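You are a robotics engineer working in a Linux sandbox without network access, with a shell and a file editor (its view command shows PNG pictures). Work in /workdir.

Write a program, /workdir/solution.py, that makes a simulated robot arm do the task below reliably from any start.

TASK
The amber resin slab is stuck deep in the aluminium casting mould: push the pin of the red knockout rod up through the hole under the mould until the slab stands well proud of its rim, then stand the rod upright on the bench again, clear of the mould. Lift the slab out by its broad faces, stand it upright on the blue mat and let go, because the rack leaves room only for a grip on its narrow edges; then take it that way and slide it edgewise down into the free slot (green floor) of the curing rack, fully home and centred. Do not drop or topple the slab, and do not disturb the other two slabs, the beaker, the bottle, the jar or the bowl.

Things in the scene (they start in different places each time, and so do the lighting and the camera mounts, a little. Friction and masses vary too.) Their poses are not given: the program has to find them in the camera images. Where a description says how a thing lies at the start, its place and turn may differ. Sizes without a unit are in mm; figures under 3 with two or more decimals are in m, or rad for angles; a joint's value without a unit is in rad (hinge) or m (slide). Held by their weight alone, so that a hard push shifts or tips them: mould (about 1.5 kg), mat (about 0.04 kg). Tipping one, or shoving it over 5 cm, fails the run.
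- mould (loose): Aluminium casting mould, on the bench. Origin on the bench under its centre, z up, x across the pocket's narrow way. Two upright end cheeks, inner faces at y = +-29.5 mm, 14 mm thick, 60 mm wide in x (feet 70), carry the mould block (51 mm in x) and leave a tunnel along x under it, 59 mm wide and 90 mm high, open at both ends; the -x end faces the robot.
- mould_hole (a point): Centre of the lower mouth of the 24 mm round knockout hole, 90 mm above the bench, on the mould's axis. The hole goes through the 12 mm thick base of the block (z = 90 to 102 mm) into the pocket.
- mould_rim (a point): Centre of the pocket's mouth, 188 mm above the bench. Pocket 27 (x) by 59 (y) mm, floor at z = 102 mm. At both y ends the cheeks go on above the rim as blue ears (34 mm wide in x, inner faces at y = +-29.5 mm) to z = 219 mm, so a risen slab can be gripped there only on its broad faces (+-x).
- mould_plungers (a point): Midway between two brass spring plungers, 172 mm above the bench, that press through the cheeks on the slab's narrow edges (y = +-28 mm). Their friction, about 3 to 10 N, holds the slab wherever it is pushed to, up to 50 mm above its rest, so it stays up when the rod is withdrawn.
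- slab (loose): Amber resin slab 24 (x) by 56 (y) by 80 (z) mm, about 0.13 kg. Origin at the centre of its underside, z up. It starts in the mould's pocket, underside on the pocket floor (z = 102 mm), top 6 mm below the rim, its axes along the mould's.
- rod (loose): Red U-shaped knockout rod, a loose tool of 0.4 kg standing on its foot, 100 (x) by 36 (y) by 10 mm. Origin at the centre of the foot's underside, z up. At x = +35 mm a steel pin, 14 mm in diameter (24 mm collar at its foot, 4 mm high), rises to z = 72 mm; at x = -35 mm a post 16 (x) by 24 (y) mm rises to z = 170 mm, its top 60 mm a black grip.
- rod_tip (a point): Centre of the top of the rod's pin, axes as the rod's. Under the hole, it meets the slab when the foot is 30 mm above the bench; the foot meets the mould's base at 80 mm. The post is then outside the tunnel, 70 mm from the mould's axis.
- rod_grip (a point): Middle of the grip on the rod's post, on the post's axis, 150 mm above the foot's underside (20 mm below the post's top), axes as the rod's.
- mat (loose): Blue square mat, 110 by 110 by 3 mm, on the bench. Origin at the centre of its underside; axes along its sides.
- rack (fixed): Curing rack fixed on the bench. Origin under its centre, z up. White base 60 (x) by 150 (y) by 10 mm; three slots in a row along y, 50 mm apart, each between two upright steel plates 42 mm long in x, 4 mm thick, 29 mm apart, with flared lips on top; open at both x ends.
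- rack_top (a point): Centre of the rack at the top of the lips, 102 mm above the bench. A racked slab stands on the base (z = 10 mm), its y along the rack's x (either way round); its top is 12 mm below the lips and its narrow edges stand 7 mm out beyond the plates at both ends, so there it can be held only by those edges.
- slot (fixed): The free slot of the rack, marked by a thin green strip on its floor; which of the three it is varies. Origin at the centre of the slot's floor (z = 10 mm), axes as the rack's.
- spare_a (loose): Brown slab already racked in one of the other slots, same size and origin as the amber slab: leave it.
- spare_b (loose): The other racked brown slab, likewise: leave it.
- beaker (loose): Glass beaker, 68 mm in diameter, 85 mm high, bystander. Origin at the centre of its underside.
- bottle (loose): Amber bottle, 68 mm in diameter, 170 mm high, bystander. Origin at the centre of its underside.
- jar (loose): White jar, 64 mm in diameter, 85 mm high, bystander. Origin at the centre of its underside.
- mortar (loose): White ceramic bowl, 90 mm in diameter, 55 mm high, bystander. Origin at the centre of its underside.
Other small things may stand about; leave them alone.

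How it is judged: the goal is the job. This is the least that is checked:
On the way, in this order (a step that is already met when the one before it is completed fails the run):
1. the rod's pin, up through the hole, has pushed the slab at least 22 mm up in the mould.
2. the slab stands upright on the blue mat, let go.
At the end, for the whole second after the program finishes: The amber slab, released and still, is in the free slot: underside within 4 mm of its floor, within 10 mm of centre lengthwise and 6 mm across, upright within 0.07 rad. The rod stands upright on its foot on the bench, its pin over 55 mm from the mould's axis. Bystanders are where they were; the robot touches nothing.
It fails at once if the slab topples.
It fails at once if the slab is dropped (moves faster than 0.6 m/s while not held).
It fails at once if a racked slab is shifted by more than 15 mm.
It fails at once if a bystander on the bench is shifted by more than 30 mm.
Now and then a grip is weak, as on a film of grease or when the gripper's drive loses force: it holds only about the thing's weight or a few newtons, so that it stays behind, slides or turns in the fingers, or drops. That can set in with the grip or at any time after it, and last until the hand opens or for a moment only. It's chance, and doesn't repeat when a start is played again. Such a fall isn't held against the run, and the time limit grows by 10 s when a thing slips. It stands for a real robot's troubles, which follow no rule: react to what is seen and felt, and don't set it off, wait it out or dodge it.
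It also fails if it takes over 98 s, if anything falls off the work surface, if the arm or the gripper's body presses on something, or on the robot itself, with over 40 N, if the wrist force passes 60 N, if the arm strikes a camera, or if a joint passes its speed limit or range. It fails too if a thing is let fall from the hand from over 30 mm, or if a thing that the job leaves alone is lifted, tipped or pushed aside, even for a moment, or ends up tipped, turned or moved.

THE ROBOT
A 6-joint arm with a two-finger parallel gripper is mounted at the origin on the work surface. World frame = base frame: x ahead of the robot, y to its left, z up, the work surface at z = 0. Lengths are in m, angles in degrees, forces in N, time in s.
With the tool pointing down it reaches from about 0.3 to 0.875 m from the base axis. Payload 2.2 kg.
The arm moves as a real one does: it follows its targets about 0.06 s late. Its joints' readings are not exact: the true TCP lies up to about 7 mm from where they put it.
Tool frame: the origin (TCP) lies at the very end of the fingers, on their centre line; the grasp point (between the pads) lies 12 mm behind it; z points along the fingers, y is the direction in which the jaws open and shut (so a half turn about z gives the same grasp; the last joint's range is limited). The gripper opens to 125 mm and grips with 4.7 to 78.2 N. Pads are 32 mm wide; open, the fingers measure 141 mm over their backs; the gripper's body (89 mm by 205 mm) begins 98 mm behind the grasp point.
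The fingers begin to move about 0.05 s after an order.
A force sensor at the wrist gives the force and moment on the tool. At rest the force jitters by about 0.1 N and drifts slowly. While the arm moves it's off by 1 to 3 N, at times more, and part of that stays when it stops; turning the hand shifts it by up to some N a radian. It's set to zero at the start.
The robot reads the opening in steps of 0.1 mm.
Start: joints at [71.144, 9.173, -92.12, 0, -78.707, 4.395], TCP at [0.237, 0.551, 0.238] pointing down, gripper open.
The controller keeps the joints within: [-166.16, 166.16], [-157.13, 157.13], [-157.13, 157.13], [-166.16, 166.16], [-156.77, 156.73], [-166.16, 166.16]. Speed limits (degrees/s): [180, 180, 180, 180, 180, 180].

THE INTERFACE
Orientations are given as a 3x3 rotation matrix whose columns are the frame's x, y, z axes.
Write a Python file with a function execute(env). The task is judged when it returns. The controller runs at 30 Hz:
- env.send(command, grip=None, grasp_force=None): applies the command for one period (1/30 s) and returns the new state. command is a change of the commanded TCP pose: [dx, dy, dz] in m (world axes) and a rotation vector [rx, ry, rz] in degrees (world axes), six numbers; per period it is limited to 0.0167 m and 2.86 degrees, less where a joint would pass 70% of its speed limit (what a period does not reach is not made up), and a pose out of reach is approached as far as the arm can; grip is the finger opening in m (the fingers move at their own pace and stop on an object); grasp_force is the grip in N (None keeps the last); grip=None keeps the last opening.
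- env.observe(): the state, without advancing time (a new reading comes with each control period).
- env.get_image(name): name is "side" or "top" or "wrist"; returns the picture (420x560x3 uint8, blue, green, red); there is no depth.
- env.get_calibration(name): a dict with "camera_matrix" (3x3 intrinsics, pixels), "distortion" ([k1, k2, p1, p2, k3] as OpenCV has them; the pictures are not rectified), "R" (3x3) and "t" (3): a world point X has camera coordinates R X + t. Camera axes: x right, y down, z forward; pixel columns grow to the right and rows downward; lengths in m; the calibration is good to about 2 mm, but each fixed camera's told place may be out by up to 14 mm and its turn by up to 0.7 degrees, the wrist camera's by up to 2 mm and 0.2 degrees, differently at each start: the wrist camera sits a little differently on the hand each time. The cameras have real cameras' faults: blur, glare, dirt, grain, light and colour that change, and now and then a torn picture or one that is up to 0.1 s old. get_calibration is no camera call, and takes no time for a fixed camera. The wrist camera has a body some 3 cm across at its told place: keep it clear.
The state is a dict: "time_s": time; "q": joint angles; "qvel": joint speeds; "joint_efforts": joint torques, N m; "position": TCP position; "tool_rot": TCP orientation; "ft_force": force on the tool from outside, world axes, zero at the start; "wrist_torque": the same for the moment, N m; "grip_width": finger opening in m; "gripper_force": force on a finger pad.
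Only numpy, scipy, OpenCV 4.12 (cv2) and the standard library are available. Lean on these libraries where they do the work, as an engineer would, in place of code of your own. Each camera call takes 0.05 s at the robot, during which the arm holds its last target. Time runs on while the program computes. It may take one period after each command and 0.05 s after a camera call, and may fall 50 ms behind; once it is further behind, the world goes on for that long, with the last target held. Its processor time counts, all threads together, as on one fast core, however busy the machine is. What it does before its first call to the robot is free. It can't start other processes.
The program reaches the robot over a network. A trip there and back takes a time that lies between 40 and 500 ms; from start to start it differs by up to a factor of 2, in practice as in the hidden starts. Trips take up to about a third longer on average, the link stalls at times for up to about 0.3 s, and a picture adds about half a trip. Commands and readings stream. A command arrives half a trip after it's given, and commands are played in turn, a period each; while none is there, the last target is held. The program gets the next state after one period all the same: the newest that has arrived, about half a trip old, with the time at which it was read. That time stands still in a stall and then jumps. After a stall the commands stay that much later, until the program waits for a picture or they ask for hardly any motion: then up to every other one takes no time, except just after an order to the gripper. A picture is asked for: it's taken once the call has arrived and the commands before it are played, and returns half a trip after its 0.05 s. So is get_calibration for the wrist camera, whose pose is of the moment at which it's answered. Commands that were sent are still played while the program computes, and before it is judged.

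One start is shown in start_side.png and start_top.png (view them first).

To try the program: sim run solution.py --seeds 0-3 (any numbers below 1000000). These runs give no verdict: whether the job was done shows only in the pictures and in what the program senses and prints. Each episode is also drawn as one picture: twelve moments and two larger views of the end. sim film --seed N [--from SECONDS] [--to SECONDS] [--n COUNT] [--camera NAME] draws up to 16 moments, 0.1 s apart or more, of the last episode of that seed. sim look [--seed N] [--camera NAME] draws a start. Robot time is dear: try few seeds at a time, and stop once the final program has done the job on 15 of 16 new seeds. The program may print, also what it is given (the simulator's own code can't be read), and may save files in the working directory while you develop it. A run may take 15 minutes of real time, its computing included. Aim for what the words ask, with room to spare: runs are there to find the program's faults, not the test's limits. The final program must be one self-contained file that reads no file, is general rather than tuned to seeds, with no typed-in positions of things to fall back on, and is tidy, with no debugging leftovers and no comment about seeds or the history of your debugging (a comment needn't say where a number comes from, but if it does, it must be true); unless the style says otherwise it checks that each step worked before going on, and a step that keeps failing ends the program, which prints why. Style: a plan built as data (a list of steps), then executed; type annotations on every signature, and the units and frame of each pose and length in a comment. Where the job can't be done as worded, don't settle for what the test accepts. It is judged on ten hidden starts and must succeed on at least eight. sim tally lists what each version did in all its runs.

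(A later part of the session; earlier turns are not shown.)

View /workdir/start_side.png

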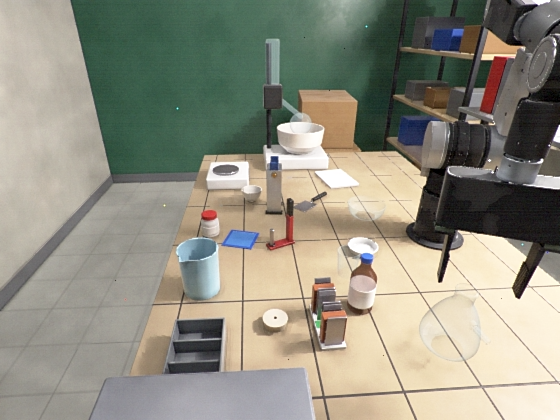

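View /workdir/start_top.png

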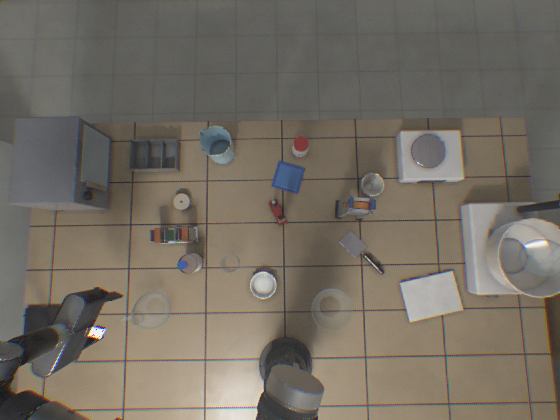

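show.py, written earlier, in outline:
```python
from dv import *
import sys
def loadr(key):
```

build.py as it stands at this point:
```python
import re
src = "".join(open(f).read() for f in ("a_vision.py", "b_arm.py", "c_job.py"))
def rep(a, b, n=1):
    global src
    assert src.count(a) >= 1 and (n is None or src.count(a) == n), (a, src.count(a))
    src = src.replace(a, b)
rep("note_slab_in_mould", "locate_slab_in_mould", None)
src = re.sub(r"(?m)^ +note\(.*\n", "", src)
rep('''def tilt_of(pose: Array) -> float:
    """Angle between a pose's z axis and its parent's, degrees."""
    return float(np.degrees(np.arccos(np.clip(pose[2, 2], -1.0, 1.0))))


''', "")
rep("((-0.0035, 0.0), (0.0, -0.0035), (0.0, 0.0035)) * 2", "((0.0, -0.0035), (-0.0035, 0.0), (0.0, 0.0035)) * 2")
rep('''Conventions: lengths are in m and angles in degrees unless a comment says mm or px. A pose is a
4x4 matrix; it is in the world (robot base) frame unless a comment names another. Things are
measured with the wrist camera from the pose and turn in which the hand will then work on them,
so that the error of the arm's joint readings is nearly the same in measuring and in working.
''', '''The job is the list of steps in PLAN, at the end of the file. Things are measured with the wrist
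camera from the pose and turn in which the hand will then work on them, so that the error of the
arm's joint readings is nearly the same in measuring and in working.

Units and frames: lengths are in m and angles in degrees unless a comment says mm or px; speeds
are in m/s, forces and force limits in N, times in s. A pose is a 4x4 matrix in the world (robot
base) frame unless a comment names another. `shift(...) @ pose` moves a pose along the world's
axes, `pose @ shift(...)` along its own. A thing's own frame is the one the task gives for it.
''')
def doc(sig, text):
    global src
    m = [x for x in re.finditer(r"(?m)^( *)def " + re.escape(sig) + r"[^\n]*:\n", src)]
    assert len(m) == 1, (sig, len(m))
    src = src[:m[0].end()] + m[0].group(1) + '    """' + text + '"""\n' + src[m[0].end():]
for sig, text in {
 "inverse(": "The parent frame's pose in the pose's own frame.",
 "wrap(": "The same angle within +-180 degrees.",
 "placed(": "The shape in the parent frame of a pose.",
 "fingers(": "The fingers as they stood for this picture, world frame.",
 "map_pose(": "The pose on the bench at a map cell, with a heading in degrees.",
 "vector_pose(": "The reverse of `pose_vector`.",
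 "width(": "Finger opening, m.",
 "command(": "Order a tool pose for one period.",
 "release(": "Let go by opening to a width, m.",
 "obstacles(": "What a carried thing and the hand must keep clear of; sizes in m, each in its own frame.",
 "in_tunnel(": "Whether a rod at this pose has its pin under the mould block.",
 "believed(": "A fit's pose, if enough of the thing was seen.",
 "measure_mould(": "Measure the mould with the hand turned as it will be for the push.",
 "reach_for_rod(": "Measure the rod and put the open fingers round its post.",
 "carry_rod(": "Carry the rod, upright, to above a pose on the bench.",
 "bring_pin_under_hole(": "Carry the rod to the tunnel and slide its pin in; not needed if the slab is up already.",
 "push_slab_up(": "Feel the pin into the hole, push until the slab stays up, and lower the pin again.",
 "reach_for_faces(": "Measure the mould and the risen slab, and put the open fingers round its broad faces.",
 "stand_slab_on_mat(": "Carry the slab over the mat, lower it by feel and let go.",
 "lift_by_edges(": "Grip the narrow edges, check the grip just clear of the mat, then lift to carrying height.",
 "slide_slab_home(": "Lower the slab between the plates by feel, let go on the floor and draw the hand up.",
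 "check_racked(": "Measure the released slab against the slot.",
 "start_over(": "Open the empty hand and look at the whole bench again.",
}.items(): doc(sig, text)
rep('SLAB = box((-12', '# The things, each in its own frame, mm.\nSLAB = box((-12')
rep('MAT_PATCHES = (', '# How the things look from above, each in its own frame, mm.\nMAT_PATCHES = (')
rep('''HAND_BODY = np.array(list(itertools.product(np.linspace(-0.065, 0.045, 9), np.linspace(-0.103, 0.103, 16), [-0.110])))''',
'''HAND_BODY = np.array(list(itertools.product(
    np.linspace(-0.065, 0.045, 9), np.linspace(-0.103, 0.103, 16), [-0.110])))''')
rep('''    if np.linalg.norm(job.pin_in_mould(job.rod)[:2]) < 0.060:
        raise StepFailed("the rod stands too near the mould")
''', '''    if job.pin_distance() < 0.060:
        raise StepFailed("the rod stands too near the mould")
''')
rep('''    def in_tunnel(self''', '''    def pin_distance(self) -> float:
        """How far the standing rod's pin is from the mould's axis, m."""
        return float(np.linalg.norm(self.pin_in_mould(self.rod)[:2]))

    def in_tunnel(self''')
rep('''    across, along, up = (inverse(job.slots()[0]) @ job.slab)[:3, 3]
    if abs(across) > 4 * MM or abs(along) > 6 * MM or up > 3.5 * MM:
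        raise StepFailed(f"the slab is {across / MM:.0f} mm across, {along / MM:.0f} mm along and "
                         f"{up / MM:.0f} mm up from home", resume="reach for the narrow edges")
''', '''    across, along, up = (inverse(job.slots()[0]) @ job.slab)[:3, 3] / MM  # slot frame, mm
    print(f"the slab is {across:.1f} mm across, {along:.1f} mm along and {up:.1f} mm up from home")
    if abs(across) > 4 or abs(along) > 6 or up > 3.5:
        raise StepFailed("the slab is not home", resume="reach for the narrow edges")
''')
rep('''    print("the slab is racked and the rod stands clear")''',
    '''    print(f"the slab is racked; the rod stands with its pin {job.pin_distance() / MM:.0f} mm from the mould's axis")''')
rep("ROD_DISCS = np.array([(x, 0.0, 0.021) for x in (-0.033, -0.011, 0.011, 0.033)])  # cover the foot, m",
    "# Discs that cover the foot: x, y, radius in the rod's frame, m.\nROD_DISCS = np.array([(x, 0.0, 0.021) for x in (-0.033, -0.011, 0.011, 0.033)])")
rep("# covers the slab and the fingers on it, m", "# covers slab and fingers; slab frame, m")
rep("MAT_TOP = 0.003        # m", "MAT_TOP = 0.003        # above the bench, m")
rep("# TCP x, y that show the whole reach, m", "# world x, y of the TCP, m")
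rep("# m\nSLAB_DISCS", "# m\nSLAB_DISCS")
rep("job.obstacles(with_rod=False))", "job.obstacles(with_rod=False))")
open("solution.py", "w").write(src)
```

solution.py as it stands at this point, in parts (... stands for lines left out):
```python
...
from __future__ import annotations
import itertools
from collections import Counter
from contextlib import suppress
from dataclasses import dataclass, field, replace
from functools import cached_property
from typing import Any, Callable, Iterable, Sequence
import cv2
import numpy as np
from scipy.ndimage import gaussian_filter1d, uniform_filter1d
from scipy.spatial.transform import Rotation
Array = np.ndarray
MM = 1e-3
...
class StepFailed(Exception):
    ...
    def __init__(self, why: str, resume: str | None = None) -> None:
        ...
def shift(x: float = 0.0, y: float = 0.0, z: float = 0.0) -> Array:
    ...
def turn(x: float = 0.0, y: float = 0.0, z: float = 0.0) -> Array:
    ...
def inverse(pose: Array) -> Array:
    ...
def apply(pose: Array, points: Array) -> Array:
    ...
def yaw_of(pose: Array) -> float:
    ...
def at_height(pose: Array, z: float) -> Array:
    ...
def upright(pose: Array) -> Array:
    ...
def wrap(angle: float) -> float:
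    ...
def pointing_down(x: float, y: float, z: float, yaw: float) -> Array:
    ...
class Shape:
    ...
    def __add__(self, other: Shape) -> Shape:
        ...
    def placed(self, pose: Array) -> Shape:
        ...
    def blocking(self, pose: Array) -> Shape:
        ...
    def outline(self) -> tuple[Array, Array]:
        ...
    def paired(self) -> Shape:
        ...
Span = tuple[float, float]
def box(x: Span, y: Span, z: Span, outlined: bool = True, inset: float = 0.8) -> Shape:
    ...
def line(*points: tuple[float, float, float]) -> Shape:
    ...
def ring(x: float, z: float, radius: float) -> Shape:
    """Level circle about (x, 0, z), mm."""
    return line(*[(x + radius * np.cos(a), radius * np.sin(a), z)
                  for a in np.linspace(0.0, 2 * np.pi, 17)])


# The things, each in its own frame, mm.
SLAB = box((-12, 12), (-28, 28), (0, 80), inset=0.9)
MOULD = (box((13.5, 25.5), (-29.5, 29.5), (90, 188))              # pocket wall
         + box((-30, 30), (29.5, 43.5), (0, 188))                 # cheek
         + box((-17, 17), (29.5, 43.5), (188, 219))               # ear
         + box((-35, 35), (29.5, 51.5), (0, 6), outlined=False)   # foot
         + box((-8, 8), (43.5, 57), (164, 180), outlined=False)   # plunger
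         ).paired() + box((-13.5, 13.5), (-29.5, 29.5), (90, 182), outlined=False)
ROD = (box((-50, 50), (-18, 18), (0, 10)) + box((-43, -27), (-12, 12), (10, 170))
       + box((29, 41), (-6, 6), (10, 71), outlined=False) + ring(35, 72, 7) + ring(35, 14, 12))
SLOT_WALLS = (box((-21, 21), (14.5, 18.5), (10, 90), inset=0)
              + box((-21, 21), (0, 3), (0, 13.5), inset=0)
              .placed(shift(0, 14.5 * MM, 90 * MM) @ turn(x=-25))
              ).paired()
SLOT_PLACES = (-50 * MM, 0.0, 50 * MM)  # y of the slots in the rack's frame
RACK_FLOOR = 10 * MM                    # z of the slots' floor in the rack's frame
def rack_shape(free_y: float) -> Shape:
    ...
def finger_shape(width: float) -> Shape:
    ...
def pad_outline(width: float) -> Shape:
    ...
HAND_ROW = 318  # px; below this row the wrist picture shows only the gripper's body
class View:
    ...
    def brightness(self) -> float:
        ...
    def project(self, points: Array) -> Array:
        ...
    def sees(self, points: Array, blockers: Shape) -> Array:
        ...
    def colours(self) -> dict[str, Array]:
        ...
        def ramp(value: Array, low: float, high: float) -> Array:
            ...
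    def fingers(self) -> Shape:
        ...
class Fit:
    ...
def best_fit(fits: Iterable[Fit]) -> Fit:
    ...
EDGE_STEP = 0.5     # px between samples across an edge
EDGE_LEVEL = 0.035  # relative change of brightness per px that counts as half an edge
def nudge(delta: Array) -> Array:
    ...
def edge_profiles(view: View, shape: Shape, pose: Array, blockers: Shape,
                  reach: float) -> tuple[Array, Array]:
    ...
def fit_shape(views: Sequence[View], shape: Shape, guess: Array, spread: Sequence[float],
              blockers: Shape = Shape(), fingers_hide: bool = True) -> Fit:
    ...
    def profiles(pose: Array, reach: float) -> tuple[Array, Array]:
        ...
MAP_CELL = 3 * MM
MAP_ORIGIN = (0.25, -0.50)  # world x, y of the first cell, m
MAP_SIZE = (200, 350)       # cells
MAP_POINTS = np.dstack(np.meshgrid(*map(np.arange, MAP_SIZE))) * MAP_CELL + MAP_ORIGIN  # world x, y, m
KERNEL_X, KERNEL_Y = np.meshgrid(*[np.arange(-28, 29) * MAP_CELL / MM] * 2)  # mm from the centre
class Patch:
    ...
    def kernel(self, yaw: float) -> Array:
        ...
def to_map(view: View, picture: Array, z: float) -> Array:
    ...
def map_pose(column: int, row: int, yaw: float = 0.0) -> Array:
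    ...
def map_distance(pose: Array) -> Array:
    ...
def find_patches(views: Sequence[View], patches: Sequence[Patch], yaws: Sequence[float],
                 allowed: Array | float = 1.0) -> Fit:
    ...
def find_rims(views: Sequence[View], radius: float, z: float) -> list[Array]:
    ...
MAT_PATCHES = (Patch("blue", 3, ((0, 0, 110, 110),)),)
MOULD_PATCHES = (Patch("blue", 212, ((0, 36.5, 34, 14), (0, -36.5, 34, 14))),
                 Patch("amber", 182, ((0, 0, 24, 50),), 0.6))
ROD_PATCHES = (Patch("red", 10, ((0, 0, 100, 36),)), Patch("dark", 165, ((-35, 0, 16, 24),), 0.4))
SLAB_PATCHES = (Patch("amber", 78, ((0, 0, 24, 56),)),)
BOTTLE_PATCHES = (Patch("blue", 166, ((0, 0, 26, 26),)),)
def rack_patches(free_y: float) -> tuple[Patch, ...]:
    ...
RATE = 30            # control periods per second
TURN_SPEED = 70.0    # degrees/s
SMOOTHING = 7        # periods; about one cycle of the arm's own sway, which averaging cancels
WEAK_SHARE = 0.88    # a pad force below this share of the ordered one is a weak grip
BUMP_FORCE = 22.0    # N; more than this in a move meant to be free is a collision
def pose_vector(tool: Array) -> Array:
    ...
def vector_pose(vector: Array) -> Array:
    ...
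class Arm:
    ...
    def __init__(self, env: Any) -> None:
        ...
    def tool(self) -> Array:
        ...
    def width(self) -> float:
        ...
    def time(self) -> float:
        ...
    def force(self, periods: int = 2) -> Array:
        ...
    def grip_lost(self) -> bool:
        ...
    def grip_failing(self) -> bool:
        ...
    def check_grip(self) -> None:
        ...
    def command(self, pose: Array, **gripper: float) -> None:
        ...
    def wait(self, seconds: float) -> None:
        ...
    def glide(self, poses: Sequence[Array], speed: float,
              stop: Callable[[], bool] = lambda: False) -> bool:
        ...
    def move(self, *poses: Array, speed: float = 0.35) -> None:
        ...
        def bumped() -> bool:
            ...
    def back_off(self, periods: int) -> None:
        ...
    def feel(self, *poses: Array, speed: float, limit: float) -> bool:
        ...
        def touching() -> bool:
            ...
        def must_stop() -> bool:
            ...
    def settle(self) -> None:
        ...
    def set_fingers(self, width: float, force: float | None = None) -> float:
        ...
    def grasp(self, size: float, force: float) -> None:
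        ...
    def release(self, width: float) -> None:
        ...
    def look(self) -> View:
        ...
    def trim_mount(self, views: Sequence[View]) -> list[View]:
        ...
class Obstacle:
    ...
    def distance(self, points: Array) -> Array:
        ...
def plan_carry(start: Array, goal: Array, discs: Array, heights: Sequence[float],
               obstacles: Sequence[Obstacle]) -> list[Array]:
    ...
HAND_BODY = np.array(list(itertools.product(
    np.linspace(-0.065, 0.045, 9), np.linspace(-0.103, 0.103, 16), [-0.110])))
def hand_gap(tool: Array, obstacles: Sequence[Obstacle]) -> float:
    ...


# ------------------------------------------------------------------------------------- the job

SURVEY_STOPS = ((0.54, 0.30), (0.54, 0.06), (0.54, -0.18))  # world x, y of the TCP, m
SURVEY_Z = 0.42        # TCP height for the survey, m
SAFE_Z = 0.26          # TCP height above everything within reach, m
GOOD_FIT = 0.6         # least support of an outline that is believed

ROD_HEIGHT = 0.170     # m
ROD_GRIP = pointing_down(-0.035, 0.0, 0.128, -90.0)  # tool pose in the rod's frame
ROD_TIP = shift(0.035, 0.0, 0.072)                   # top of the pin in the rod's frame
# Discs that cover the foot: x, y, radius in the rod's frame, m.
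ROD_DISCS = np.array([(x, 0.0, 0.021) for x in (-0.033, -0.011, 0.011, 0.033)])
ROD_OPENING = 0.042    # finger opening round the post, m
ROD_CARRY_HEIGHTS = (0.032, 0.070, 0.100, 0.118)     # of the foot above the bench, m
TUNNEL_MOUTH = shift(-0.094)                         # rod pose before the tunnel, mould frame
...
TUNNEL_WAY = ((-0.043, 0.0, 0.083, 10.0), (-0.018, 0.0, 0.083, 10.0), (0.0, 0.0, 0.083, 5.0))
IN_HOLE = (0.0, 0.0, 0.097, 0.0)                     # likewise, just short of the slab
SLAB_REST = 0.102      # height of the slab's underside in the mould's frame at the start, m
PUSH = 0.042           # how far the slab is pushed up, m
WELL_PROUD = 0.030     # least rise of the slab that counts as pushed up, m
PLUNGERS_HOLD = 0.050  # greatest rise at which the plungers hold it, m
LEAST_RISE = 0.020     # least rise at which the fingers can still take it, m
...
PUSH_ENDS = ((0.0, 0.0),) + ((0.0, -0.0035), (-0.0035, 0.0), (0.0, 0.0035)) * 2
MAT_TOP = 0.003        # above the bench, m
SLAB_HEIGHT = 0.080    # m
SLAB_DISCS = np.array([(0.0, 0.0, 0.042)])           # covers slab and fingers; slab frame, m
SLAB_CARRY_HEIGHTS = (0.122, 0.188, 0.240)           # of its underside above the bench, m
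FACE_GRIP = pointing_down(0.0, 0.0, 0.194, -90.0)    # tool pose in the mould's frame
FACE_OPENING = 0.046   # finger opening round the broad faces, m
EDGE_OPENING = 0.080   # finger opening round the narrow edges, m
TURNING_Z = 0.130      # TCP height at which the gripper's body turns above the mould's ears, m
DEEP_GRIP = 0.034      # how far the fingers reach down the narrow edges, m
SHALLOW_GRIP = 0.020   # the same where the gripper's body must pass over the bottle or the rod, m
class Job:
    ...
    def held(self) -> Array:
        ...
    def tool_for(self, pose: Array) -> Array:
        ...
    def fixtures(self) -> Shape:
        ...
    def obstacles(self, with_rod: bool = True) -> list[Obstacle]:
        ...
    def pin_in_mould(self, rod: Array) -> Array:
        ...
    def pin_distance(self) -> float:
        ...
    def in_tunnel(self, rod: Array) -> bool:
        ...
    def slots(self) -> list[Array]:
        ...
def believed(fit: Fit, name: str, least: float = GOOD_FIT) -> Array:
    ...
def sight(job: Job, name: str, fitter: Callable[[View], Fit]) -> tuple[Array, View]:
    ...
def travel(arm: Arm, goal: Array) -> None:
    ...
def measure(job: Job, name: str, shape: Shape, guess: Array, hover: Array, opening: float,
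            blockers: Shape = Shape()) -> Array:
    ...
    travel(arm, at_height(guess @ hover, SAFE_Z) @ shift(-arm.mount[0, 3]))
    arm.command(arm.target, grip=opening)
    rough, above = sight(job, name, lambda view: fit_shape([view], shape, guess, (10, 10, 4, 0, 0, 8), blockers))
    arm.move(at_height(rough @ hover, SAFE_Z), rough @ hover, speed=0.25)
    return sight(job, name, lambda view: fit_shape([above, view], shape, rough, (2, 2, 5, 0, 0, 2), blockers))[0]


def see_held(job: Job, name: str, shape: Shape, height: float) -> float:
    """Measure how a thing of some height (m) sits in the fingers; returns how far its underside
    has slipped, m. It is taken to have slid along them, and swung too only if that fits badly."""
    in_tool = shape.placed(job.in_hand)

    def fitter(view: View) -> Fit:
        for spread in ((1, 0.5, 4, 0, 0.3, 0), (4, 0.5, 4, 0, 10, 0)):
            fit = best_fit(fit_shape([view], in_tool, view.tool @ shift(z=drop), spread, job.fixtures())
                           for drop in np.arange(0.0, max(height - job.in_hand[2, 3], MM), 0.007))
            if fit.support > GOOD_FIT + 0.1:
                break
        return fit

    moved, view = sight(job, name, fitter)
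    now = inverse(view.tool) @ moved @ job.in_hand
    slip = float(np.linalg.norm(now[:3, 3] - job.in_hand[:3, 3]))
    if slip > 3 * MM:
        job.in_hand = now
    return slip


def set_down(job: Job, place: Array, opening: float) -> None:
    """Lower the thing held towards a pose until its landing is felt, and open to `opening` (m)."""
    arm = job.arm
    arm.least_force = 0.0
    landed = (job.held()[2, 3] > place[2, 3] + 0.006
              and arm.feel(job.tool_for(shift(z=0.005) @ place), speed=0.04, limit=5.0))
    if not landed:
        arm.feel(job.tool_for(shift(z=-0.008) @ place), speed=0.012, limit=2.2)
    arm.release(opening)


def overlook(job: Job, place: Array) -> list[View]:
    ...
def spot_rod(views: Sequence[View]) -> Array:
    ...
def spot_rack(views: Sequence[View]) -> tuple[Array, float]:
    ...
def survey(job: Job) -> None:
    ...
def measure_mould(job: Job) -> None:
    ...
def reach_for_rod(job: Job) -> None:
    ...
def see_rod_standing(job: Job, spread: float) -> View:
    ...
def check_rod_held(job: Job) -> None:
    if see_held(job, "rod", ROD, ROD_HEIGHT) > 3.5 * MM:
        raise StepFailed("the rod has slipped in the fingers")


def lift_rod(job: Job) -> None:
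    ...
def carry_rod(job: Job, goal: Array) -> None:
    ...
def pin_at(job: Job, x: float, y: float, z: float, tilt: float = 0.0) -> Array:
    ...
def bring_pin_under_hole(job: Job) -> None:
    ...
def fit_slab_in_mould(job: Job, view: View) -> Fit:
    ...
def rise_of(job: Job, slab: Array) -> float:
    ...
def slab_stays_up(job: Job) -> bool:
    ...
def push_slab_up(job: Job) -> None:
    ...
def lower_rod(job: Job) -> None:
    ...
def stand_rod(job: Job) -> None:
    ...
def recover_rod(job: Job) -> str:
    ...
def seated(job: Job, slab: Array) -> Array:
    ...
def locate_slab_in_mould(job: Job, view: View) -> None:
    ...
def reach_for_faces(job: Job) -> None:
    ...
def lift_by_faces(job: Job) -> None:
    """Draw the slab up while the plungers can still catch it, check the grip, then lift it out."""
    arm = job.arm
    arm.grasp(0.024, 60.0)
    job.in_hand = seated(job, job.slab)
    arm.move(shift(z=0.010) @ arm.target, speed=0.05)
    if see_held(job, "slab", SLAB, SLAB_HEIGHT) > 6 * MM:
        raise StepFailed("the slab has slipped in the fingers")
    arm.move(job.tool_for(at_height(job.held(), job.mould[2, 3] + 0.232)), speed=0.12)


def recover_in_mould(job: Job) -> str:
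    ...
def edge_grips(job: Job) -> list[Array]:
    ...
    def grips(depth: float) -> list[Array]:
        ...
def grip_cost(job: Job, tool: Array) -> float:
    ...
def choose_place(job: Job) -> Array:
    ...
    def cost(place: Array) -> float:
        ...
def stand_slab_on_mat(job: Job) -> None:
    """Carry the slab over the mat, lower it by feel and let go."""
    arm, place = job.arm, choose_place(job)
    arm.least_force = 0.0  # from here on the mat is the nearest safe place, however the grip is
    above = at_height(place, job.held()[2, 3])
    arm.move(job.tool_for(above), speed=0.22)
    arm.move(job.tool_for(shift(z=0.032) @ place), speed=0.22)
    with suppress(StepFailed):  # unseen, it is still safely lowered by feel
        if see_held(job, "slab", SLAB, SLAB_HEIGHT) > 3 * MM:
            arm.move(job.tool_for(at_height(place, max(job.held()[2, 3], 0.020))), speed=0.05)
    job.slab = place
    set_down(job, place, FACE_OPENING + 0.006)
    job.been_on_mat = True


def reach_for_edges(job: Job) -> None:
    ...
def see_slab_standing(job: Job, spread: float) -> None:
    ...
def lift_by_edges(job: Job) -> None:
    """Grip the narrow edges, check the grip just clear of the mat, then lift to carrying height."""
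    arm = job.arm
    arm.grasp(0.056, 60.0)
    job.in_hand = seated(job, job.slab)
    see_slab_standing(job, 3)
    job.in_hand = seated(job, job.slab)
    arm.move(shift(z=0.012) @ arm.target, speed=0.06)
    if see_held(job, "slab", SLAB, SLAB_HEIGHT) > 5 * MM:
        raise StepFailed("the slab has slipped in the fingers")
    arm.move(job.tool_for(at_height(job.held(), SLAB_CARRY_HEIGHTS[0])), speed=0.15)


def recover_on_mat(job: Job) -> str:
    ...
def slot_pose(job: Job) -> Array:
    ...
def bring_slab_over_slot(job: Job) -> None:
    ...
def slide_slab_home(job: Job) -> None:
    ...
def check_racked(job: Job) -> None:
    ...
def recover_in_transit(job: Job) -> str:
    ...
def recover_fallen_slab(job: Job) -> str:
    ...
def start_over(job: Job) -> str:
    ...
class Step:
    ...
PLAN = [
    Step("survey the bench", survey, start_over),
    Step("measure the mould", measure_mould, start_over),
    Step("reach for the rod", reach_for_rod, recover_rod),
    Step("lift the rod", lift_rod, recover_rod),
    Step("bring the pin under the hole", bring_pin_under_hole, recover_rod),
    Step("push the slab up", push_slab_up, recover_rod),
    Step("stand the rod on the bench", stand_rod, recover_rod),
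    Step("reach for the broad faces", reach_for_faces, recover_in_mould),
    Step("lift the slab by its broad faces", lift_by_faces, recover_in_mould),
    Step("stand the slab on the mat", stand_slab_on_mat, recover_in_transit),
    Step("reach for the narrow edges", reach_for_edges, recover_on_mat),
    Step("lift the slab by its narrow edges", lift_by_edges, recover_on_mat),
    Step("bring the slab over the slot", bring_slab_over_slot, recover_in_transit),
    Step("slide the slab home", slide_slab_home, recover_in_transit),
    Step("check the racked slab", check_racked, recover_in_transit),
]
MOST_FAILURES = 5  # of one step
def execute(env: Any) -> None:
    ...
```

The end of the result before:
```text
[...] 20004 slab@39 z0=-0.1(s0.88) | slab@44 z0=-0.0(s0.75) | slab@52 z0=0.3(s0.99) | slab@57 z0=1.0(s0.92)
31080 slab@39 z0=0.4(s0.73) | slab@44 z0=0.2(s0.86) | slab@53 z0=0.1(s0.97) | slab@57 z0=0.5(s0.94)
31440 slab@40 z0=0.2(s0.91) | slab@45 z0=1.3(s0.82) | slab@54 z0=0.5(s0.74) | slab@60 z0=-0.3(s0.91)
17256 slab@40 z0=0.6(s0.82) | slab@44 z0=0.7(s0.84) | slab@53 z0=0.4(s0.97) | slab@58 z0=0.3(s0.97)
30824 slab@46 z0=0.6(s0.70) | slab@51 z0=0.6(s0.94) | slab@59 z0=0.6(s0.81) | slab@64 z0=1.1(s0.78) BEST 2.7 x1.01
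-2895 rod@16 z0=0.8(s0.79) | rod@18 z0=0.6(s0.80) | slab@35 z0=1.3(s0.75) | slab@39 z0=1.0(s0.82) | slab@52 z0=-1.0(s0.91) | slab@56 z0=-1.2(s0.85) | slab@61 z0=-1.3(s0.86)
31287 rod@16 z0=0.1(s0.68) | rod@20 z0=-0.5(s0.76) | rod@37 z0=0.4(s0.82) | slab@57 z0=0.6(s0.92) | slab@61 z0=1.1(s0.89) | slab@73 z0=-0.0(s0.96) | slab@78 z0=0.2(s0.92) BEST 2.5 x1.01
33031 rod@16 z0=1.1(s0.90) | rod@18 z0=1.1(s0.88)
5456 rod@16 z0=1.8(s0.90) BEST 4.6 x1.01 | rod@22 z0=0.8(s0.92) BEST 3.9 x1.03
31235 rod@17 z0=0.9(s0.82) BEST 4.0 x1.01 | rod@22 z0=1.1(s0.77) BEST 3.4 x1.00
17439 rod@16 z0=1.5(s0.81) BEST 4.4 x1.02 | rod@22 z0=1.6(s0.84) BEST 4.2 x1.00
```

```bash
cd /workdir && cat > t5.py <<'EOF'
from show import *
import glob,itertools,os
S1,S2=(1,0.5,4,0,0.3,0),(4,0.5,4,0,10,0)
def est(f,base,shape,n,margin,force2=False):
    fit=fit_shape(f['views'],shape,base,S1,f['bl'])
    for sp in (S1,S2):
        r=best_fit(fit_shape(f['views'],shape,base@shift(z=d),sp,f['bl']) for d in np.arange(n)*.007)
        if r.quality>margin*fit.quality: fit=r
        if fit.support>0.7 and not force2: break
    return fit
R={}
for fn in sorted(glob.glob('d/r_*.pkl'),key=os.path.getmtime)[-10:]:
    key=fn[4:-4]
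    L=loadr(key)
    F=[f for f in L['fits'] if tuple(f['spread'])==S1]
    for t,g in itertools.groupby(F,key=lambda f:f['t']):
        g=list(g); f=g[0]; base=f['guess']; rod=len(f['shape'].edges)>12
        o=np.array([0,0,.128 if rod else .045,1])
        row=[]
        for d,f2 in ((0,0),(0,1),(3,0),(5,0),(7,0),(10,0),(15,0),(22,0)):
            b=base@shift(z=-d*1e-3)
            fit=est(f,b,f['shape'],6 if rod else 5,1.15,f2)
            row.append(np.linalg.norm((fit.pose@o-b@o)[:3])*1e3)
        R.setdefault('rod' if rod else 'slab',[]).append(row)
for k,r in R.items():
    r=np.array(r);print(k,len(r),'true 0, 0(swing fit), 3 5 7 10 15 22');print(r.min(0));print(np.median(r,0));print(r.max(0))
EOF
python3 t5.py
```

```text
slab 25 true 0, 0(swing fit), 3 5 7 10 15 22
[ 0.24  0.24  1.24  2.92  0.27  0.27  0.29 20.58]
[ 0.64  0.64  2.83  4.71  6.    9.01 15.23 22.45]
[ 1.45  1.45  6.58  7.82  8.36 13.83 17.67 25.32]
rod 13 true 0, 0(swing fit), 3 5 7 10 15 22
[ 0.23  0.23  0.17  0.73  1.37  2.47  4.71 21.07]
[ 0.97  0.97  2.71  2.72  3.49 12.4  15.89 22.89]
[ 1.87  1.87  4.09  3.45 11.26 13.86 19.44 26.43]
```

```bash
cd /workdir && cat > t5.py <<'EOF'
from show import *
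import glob,itertools,os
from multiprocessing import Pool
S1,S2=(1,0.5,4,0,0.3,0),(4,0.5,4,0,10,0)
def est(f,base,shape,n,margin):
    fit=fit_shape(f['views'],shape,base,S1,f['bl'])
    for sp in (S1,S2):
        r=best_fit(fit_shape(f['views'],shape,base@shift(z=d),sp,f['bl']) for d in np.arange(n)*.007)
        if r.quality>margin*fit.quality: fit=r
        if fit.support>0.7: break
    return fit
C=[]
for fn in sorted(glob.glob('d/r_*.pkl'),key=os.path.getmtime)[-10:]:
    key=fn[4:-4]
    L=loadr(key)
    F=[f for f in L['fits'] if tuple(f['spread'])==S1]
    for t,g in itertools.groupby(F,key=lambda f:f['t']): C.append((key,t,next(g)))
def work(a):
    i,var,margin=a; key,t,f=C[i]
    base=f['guess']; sh=f['shape']; rod=len(sh.edges)>12
    if rod and 'L' in var:
        inh=sh.solids[0][0]@shift(z=-.005)
        sh=sh+line((-43,-12,110),(-27,-12,110),(-27,12,110),(-43,12,110),(-43,-12,110)).placed(inh)
    if 'H' in var: sh=Shape(sh.solids,tuple(e for e in sh.edges if abs(e[0,2]-e[1,2])<.01))
    o=np.array([0,0,.128 if rod else .045,1]); row=[]
    for d in (0,3,5,7,10,15,22):
        b=base@shift(z=-d*1e-3); fit=est(f,b,sh,6 if rod else 5,margin)
        row.append(np.linalg.norm((fit.pose@o-b@o)[:3])*1e3)
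        if d==0: s=fit.support
    return rod,row+[s]
with Pool(4) as P:
  for var,m in (('',1.15),('L',1.08),('LH',1.0),('LH',1.1),('LH',1.15)):
    R=P.map(work,[(i,var,m) for i in range(len(C))])
    for rod in (1,0):
        r=np.array([x[1] for x in R if x[0]==rod]);print(var,m,'rod' if rod else 'slab','true 0 3 5 7 10 15 22, support');print(r.min(0));print(np.median(r,0));print(r.max(0))
    print([(C[i][0],round(C[i][1])) for i,x in enumerate(R) if x[1][5]<6])
EOF
python3 t5.py
```

```text
 1.15 rod true 0 3 5 7 10 15 22, support
[ 0.23  0.17  0.73  1.37  2.47  4.71 21.07  0.68]
[ 0.97  2.71  2.72  3.49 12.4  15.89 22.89  0.82]
[ 1.87  4.09  3.45 11.26 13.86 19.44 26.43  0.92]
 1.15 slab true 0 3 5 7 10 15 22, support
[ 0.24  1.24  2.92  0.27  0.27  0.29 20.58  0.7 ]
[ 0.64  2.83  4.71  6.    9.01 15.23 22.45  0.86]
[ 1.45  6.58  7.82  8.36 13.83 17.67 25.32  0.97]
[('31080', 39), ('30824', 46), ('-2895', 35), ('31287', 37)]
L 1.08 rod true 0 3 5 7 10 15 22, support
[ 0.23  0.17  0.72  1.55  2.93 13.78 20.78  0.68]
[ 0.97  2.8   4.43  7.83 12.56 15.85 22.85  0.82]
[ 1.89  4.09  9.89 11.65 13.28 19.39 26.38  0.92]
L 1.08 slab true 0 3 5 7 10 15 22, support
[ 0.24  1.24  2.92  1.71  0.27  1.56 20.58  0.73]
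[ 0.68  2.83  4.71  7.19 10.09 15.33 22.45  0.88]
[ 1.45  6.58  9.67 11.09 13.83 17.67 24.66  0.97]
[('31080', 39), ('30824', 46)]
LH 1.0 rod true 0 3 5 7 10 15 22, support
[ 0.49  0.29  1.27  2.74  6.78 10.41 17.41  0.76]
[ 0.92  5.16  6.4   7.85 12.15 15.67 22.67  0.83]
[ 4.96  5.97 10.47 11.9  12.93 19.49 26.49  0.93]
LH 1.0 slab true 0 3 5 7 10 15 22, support
[0.27 1.36 1.49 1.67 2.9  8.2  7.78 0.72]
[ 0.7   3.05  5.42  7.52 10.02 15.36 22.36  0.91]
[ 4.08  5.25  7.13  9.   12.25 18.33 25.33  1.  ]
[]
LH 1.1 rod true 0 3 5 7 10 15 22, support
[ 0.27  0.29  1.02  1.53  2.92 10.41 17.41  0.69]
[ 0.97  2.85  3.51  7.7  11.76 15.62 22.62  0.79]
[ 1.99  3.83 10.47 11.9  12.93 19.49 26.49  0.92]
LH 1.1 slab true 0 3 5 7 10 15 22, support
[0.27 1.36 1.49 0.87 0.47 4.64 7.78 0.71]
[ 0.68  2.81  4.36  5.83 10.   15.36 22.36  0.91]
[ 2.02  5.8   6.67  8.34 12.25 18.33 25.33  1.  ]
[('31080', 39)]
LH 1.15 rod true 0 3 5 7 10 15 22, support
[ 0.27  0.29  1.02  1.53  2.92  4.56 17.41  0.69]
[ 0.97  2.85  3.28  3.93 11.76 15.62 22.62  0.79]
[ 1.99  3.83  5.16 11.9  13.03 19.49 26.49  0.92]
LH 1.15 slab true 0 3 5 7 10 15 22, support
[0.27 1.36 1.49 0.87 0.47 1.14 7.78 0.69]
[ 0.68  2.81  4.36  5.82 10.   15.36 22.36  0.91]
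[ 2.02  5.8   7.64  8.34 12.79 18.33 25.33  1.  ]
[('31080', 39), ('30824', 46), ('31287', 37)]
```

```bash
cd /workdir && python3 - <<'EOF'
def sub(fn,a,b):
    s=open(fn).read(); assert s.count(a)==1,a; open(fn,'w').write(s.replace(a,b))
sub('a_vision.py','''ring(35, 72, 7) + ring(35, 14, 12))''','''ring(35, 72, 7) + ring(35, 14, 12)
       + line((-43, -12, 110), (-27, -12, 110), (-27, 12, 110), (-43, 12, 110), (-43, -12, 110)))''')
s=open('c_job.py').read()
a=s.index('def see_held('); b=s.index('def set_down(')
s=s[:a]+'''def has_slipped(job: Job, name: str, shape: Shape, height: float, tolerance: float) -> bool:
    """Whether the underside of the thing held, `height` (m) tall, has moved in the hand by more
    than `tolerance` (m); if so, its new pose in the hand is kept. Depth shows only weakly in
    this view, so a slide, or else a swing, is believed only if it fits clearly better."""
    in_tool = shape.placed(job.in_hand)
    sliding, swinging = (1, 0.5, 4, 0, 0.3, 0), (4, 0.5, 4, 0, 10, 0)  # tool frame, mm and degrees

    def fitter(view: View) -> Fit:
        fit = fit_shape([view], in_tool, view.tool, sliding, job.fixtures())
        for spread in (sliding, swinging):
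            rival = best_fit(fit_shape([view], in_tool, view.tool @ shift(z=drop), spread, job.fixtures())
                             for drop in np.arange(0.0, max(height - job.in_hand[2, 3], MM), 0.007))
            if rival.quality > CLEARLY_BETTER * fit.quality:
                fit = rival
            if fit.support > GOOD_FIT + 0.1:
                break
        return fit

    moved, view = sight(job, name, fitter)
    now = inverse(view.tool) @ moved @ job.in_hand
    slipped = bool(np.linalg.norm(now[:3, 3] - job.in_hand[:3, 3]) > tolerance)
    note(name + " held", inverse(job.in_hand) @ now)
    if slipped:
        job.in_hand = now
    return slipped


'''+s[b:]
for x,y in [('see_held(job, "rod", ROD, ROD_HEIGHT) > 3.5 * MM','has_slipped(job, "rod", ROD, ROD_HEIGHT, 5.5 * MM)'),
 ('see_held(job, "slab", SLAB, SLAB_HEIGHT) > 6 * MM','has_slipped(job, "slab", SLAB, SLAB_HEIGHT, 6 * MM)'),
 ('see_held(job, "slab", SLAB, SLAB_HEIGHT) > 3 * MM','has_slipped(job, "slab", SLAB, SLAB_HEIGHT, 3 * MM)'),
 ('see_held(job, "slab", SLAB, SLAB_HEIGHT) > 5 * MM','has_slipped(job, "slab", SLAB, SLAB_HEIGHT, 5 * MM)'),
 ('    see_held(job, "slab", SLAB, SLAB_HEIGHT)\n','    if has_slipped(job, "slab", SLAB, SLAB_HEIGHT, 3 * MM):\n        print("the slab has moved in the fingers: allowing for it")\n'),
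 ('GOOD_FIT = 0.6         # least support of an outline that is believed\n','GOOD_FIT = 0.6         # least support of an outline that is believed\nCLEARLY_BETTER = 1.1   # ratio of two fits\' qualities that is more than noise\n')]:
    assert s.count(x)==1,x; s=s.replace(x,y)
assert 'see_held' not in s
open('c_job.py','w').write(s)
EOF
python3 build.py && sim run solution.py --seeds 110,112 | tee log_f4.txt | grep -v "done: "
```

```text
seed 110: ran (65.03 s, 1.92 s of it while the program computed)
  peaks (forces smoothed over 0.04 s; joint_speed as a share of its limit): {'wrist_N': 12.2, 'joint_speed': 0.47}
  printed:
    the slab is -0.3 mm across, 1.3 mm along and 1.6 mm up from home
    the slab is racked; the rod stands with its pin 290 mm from the mould's axis
seed 112: ran (63.6 s, 1.38 s of it while the program computed)
  peaks (forces smoothed over 0.04 s; joint_speed as a share of its limit): {'wrist_N': 13.42, 'joint_speed': 0.42}
  printed:
    the slab is -0.9 mm across, 0.3 mm along and -0.7 mm up from home
    the slab is racked; the rod stands with its pin 156 mm from the mould's axis
seed 110 drawn, picture: /workdir/pics/film_69_110.png
seed 112 drawn, picture: /workdir/pics/film_69_112.png
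2 run
```

```bash
cd /workdir && sim run solution.py --seeds 200-205 | tee log_g1.txt | grep -v -e "done: " -e drawn; sim tally | tail -1
```

```text
seed 200: ran (78.23 s, 1.8 s of it while the program computed)
  peaks (forces smoothed over 0.04 s; joint_speed as a share of its limit): {'wrist_N': 11.91, 'joint_speed': 0.43}
  printed:
    the slab is -0.8 mm across, 0.9 mm along and 3.6 mm up from home
     59.4 s  failed: check the racked slab: the slab is not home
     62.8 s  failed: lift the slab by its narrow edges: the grip went weak
    the slab is 0.1 mm across, 0.1 mm along and 0.1 mm up from home
    the slab is racked; the rod stands with its pin 111 mm from the mould's axis
seed 201: ran (63.56 s, 1.52 s of it while the program computed)
  peaks (forces smoothed over 0.04 s; joint_speed as a share of its limit): {'wrist_N': 12.5, 'joint_speed': 0.47}
  printed:
    the slab is -0.5 mm across, 0.9 mm along and 2.8 mm up from home
    the slab is racked; the rod stands with its pin 109 mm from the mould's axis
seed 202: ran (66.86 s, 2.77 s of it while the program computed)
  peaks (forces smoothed over 0.04 s; joint_speed as a share of its limit): {'wrist_N': 13.13, 'joint_speed': 0.43}
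  printed:
    the slab is -0.7 mm across, 0.4 mm along and 1.2 mm up from home
    the slab is racked; the rod stands with its pin 254 mm from the mould's axis
seed 203: ran (66.81 s, 1.85 s of it while the program computed)
  peaks (forces smoothed over 0.04 s; joint_speed as a share of its limit): {'wrist_N': 9.09, 'joint_speed': 0.39}
  printed:
     38.8 s  failed: lift the slab by its broad faces: the grip went weak
    the slab is -0.8 mm across, 1.4 mm along and 0.7 mm up from home
    the slab is racked; the rod stands with its pin 242 mm from the mould's axis
seed 204: ran (71.83 s, 1.95 s of it while the program computed)
  peaks (forces smoothed over 0.04 s; joint_speed as a share of its limit): {'wrist_N': 11.86, 'joint_speed': 0.44}
  printed:
     17.6 s  failed: bring the pin under the hole: the grip went weak
     55.3 s  failed: lift the slab by its narrow edges: the grip went weak
    the slab is -0.8 mm across, 0.1 mm along and 0.5 mm up from home
    the slab is racked; the rod stands with its pin 191 mm from the mould's axis
seed 205: ran (66.65 s, 1.66 s of it while the program computed)
  peaks (forces smoothed over 0.04 s; joint_speed as a share of its limit): {'wrist_N': 11.9, 'joint_speed': 0.42}
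  printed:
    the slab is -0.7 mm across, 1.7 mm along and 0.7 mm up from home
    the slab is racked; the rod stands with its pin 298 mm from the mould's axis
6 run
version 17, solution.py as it stands: 8 runs, on seeds 110,112,200-205; peak wrist force 13 N, highest fall 0 mm, largest shift of a thing to be left alone 0 mm
```

```bash
cd /workdir && sim run solution.py --seeds 206-210 | tee log_g2.txt | grep -v -e "done: " -e drawn; sim tally | tail -1
```

```text
seed 206: ran (73.72 s, 1.91 s of it while the program computed)
  peaks (forces smoothed over 0.04 s; joint_speed as a share of its limit): {'wrist_N': 12.45, 'joint_speed': 0.44}
  printed:
     50.6 s  failed: lift the slab by its narrow edges: the grip went weak
     55.3 s  failed: lift the slab by its narrow edges: the grip went weak
    the slab is -0.7 mm across, -0.1 mm along and 0.8 mm up from home
    the slab is racked; the rod stands with its pin 302 mm from the mould's axis
seed 207: ran (69.31 s, 1.85 s of it while the program computed)
  peaks (forces smoothed over 0.04 s; joint_speed as a share of its limit): {'wrist_N': 10.14, 'joint_speed': 0.46}
  printed:
    the slab is -0.1 mm across, 0.9 mm along and 2.8 mm up from home
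    the slab is racked; the rod stands with its pin 463 mm from the mould's axis
seed 208: ran (65.78 s, 1.92 s of it while the program computed)
  peaks (forces smoothed over 0.04 s; joint_speed as a share of its limit): {'wrist_N': 12.64, 'joint_speed': 0.46}
  printed:
    the slab is -0.9 mm across, 0.1 mm along and 2.1 mm up from home
    the slab is racked; the rod stands with its pin 268 mm from the mould's axis
seed 209: ran (68.38 s, 2.17 s of it while the program computed)
  peaks (forces smoothed over 0.04 s; joint_speed as a share of its limit): {'wrist_N': 11.43, 'joint_speed': 0.44}
  printed:
    the slab is -2.0 mm across, 0.2 mm along and 0.2 mm up from home
    the slab is racked; the rod stands with its pin 334 mm from the mould's axis
seed 210: ran (66.28 s, 1.48 s of it while the program computed)
  peaks (forces smoothed over 0.04 s; joint_speed as a share of its limit): {'wrist_N': 11.68, 'joint_speed': 0.39}
  printed:
    the slab is -0.5 mm across, 0.2 mm along and 0.8 mm up from home
    the slab is racked; the rod stands with its pin 403 mm from the mould's axis
5 run
version 17, solution.py as it stands: 13 runs, on seeds 110,112,200-210; peak wrist force 13 N, highest fall 0 mm, largest shift of a thing to be left alone 0 mm
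```

```bash
cd /workdir && sim run solution.py --seeds 211-215 | tee log_g3.txt | grep -v -e "done: " -e drawn; sim tally | tail -1
```

```text
seed 211: ran (70.92 s, 2.12 s of it while the program computed)
  peaks (forces smoothed over 0.04 s; joint_speed as a share of its limit): {'wrist_N': 10.82, 'joint_speed': 0.41}
  printed:
    the slab is -0.7 mm across, 2.1 mm along and 1.8 mm up from home
    the slab is racked; the rod stands with its pin 376 mm from the mould's axis
seed 212: ran (66.92 s, 2.17 s of it while the program computed)
  peaks (forces smoothed over 0.04 s; joint_speed as a share of its limit): {'wrist_N': 12.18, 'joint_speed': 0.44}
  printed:
    the slab is -1.4 mm across, 0.4 mm along and 1.8 mm up from home
    the slab is racked; the rod stands with its pin 302 mm from the mould's axis
seed 213: ran (66.23 s, 2.13 s of it while the program computed)
  peaks (forces smoothed over 0.04 s; joint_speed as a share of its limit): {'wrist_N': 11.09, 'joint_speed': 0.47}
  printed:
     36.6 s  failed: lift the slab by its broad faces: the grip went weak
     50.2 s  failed: lift the slab by its narrow edges: the grip went weak
    the slab is -0.3 mm across, 1.1 mm along and 1.5 mm up from home
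    the slab is racked; the rod stands with its pin 203 mm from the mould's axis
seed 214: ran (80.03 s, 2.17 s of it while the program computed)
  peaks (forces smoothed over 0.04 s; joint_speed as a share of its limit): {'wrist_N': 13.4, 'joint_speed': 0.49}
  printed:
    the slab is 0.3 mm across, 1.1 mm along and 4.3 mm up from home
     63.5 s  failed: check the racked slab: the slab is not home
    the slab is -0.6 mm across, 0.1 mm along and 1.5 mm up from home
    the slab is racked; the rod stands with its pin 232 mm from the mould's axis
seed 215: ran (65.83 s, 1.67 s of it while the program computed)
  peaks (forces smoothed over 0.04 s; joint_speed as a share of its limit): {'wrist_N': 8.85, 'joint_speed': 0.42}
  printed:
    the slab is -0.3 mm across, 1.4 mm along and 0.7 mm up from home
    the slab is racked; the rod stands with its pin 312 mm from the mould's axis
5 run
version 17, solution.py as it stands: 18 runs, on seeds 110,112,200-215; peak wrist force 13 N, highest fall 0 mm, largest shift of a thing to be left alone 0 mm
```

```bash
cd /workdir && python3 - <<'EOF'
import cv2,glob,numpy as np
T=[]
for s in range(200,216):
    im=cv2.imread(sorted(glob.glob(f'pics/film_*_{s}.png'))[-1])
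    w=cv2.resize(im[675:1025,60:600],(400,260)); t=cv2.resize(im[820:1040,730:1070],(400,260),interpolation=cv2.INTER_CUBIC)
    x=np.hstack([w,t]); cv2.putText(x,str(s),(5,250),0,.8,(0,255,255),2); T.append(x)
for k in (0,1): cv2.imwrite(f'ends{k}.png',np.vstack([np.hstack(T[i:i+2]) for i in range(8*k,8*k+8,2)]))
EOF
python3 - <<'EOF'
import ast
s=open('/workdir/solution.py').read()
for n in ast.walk(ast.parse(s)):
    if isinstance(n,ast.FunctionDef) and (n.returns is None or any(a.annotation is None and a.arg!='self' for a in n.args.args)): print('unannotated',n.name)
print(len(s.splitlines()),max(map(len,s.splitlines())),[l for l in s.splitlines() if 'note' in l or 'seed' in l or 'open(' in l])
EOF
```

View /workdir/ends0.png

View /workdir/ends1.png

```text
1397 118 []
```

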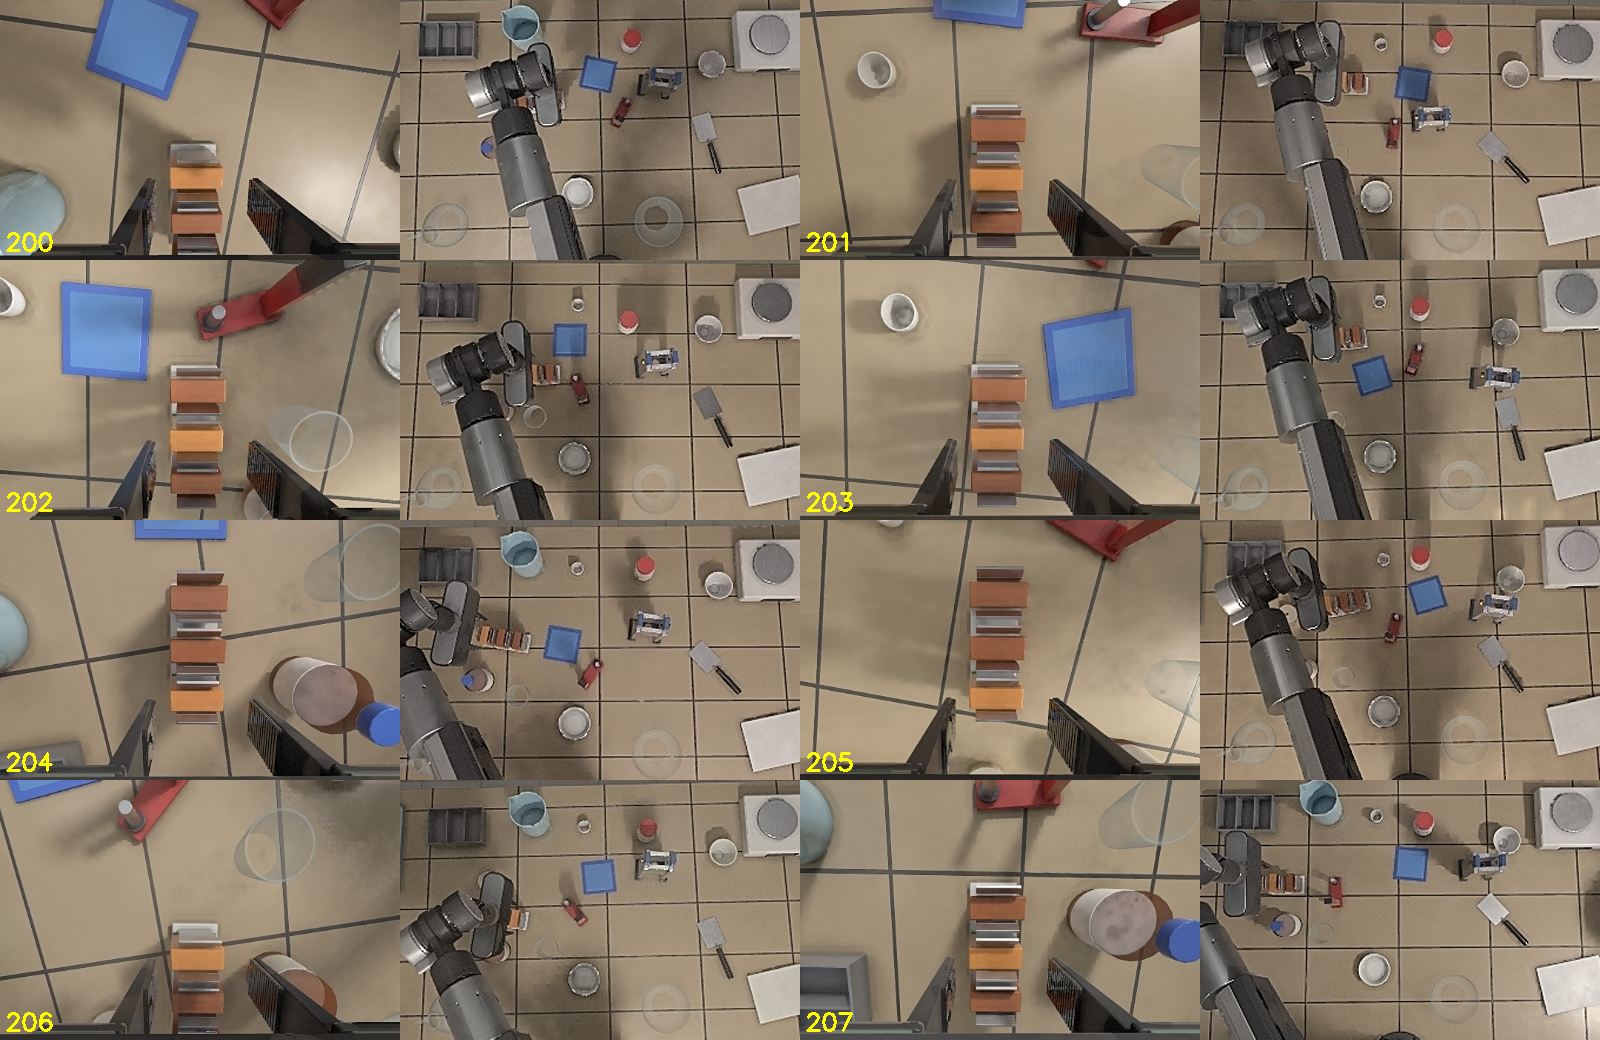

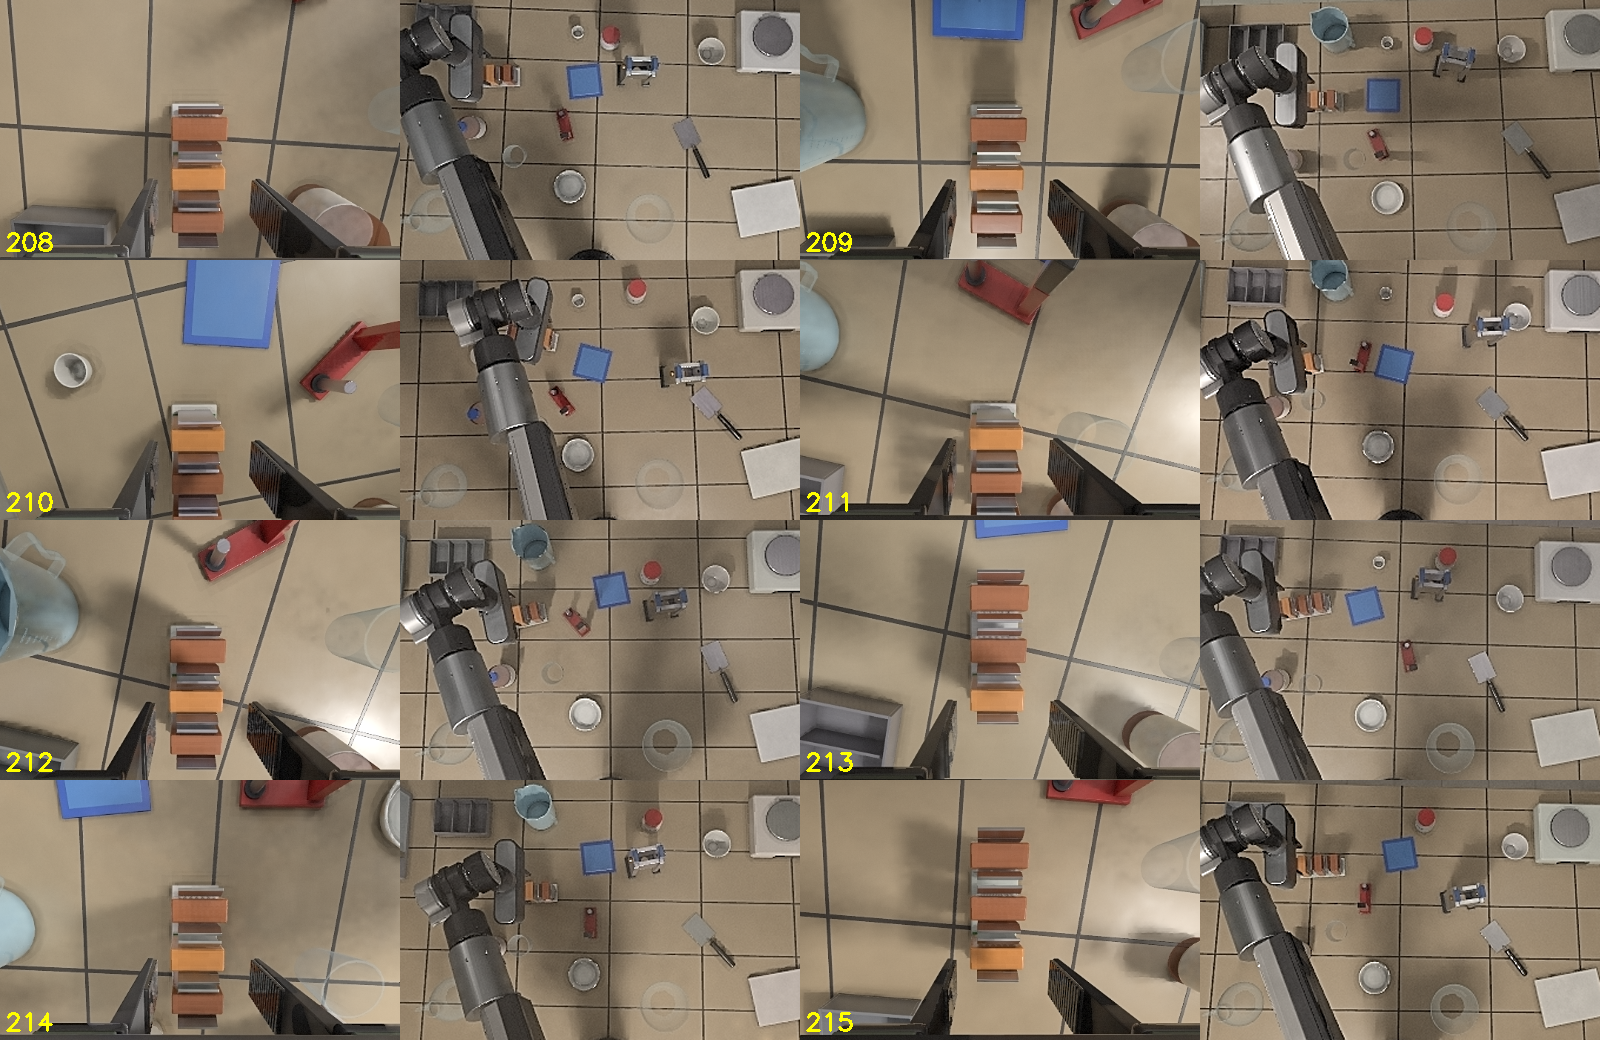

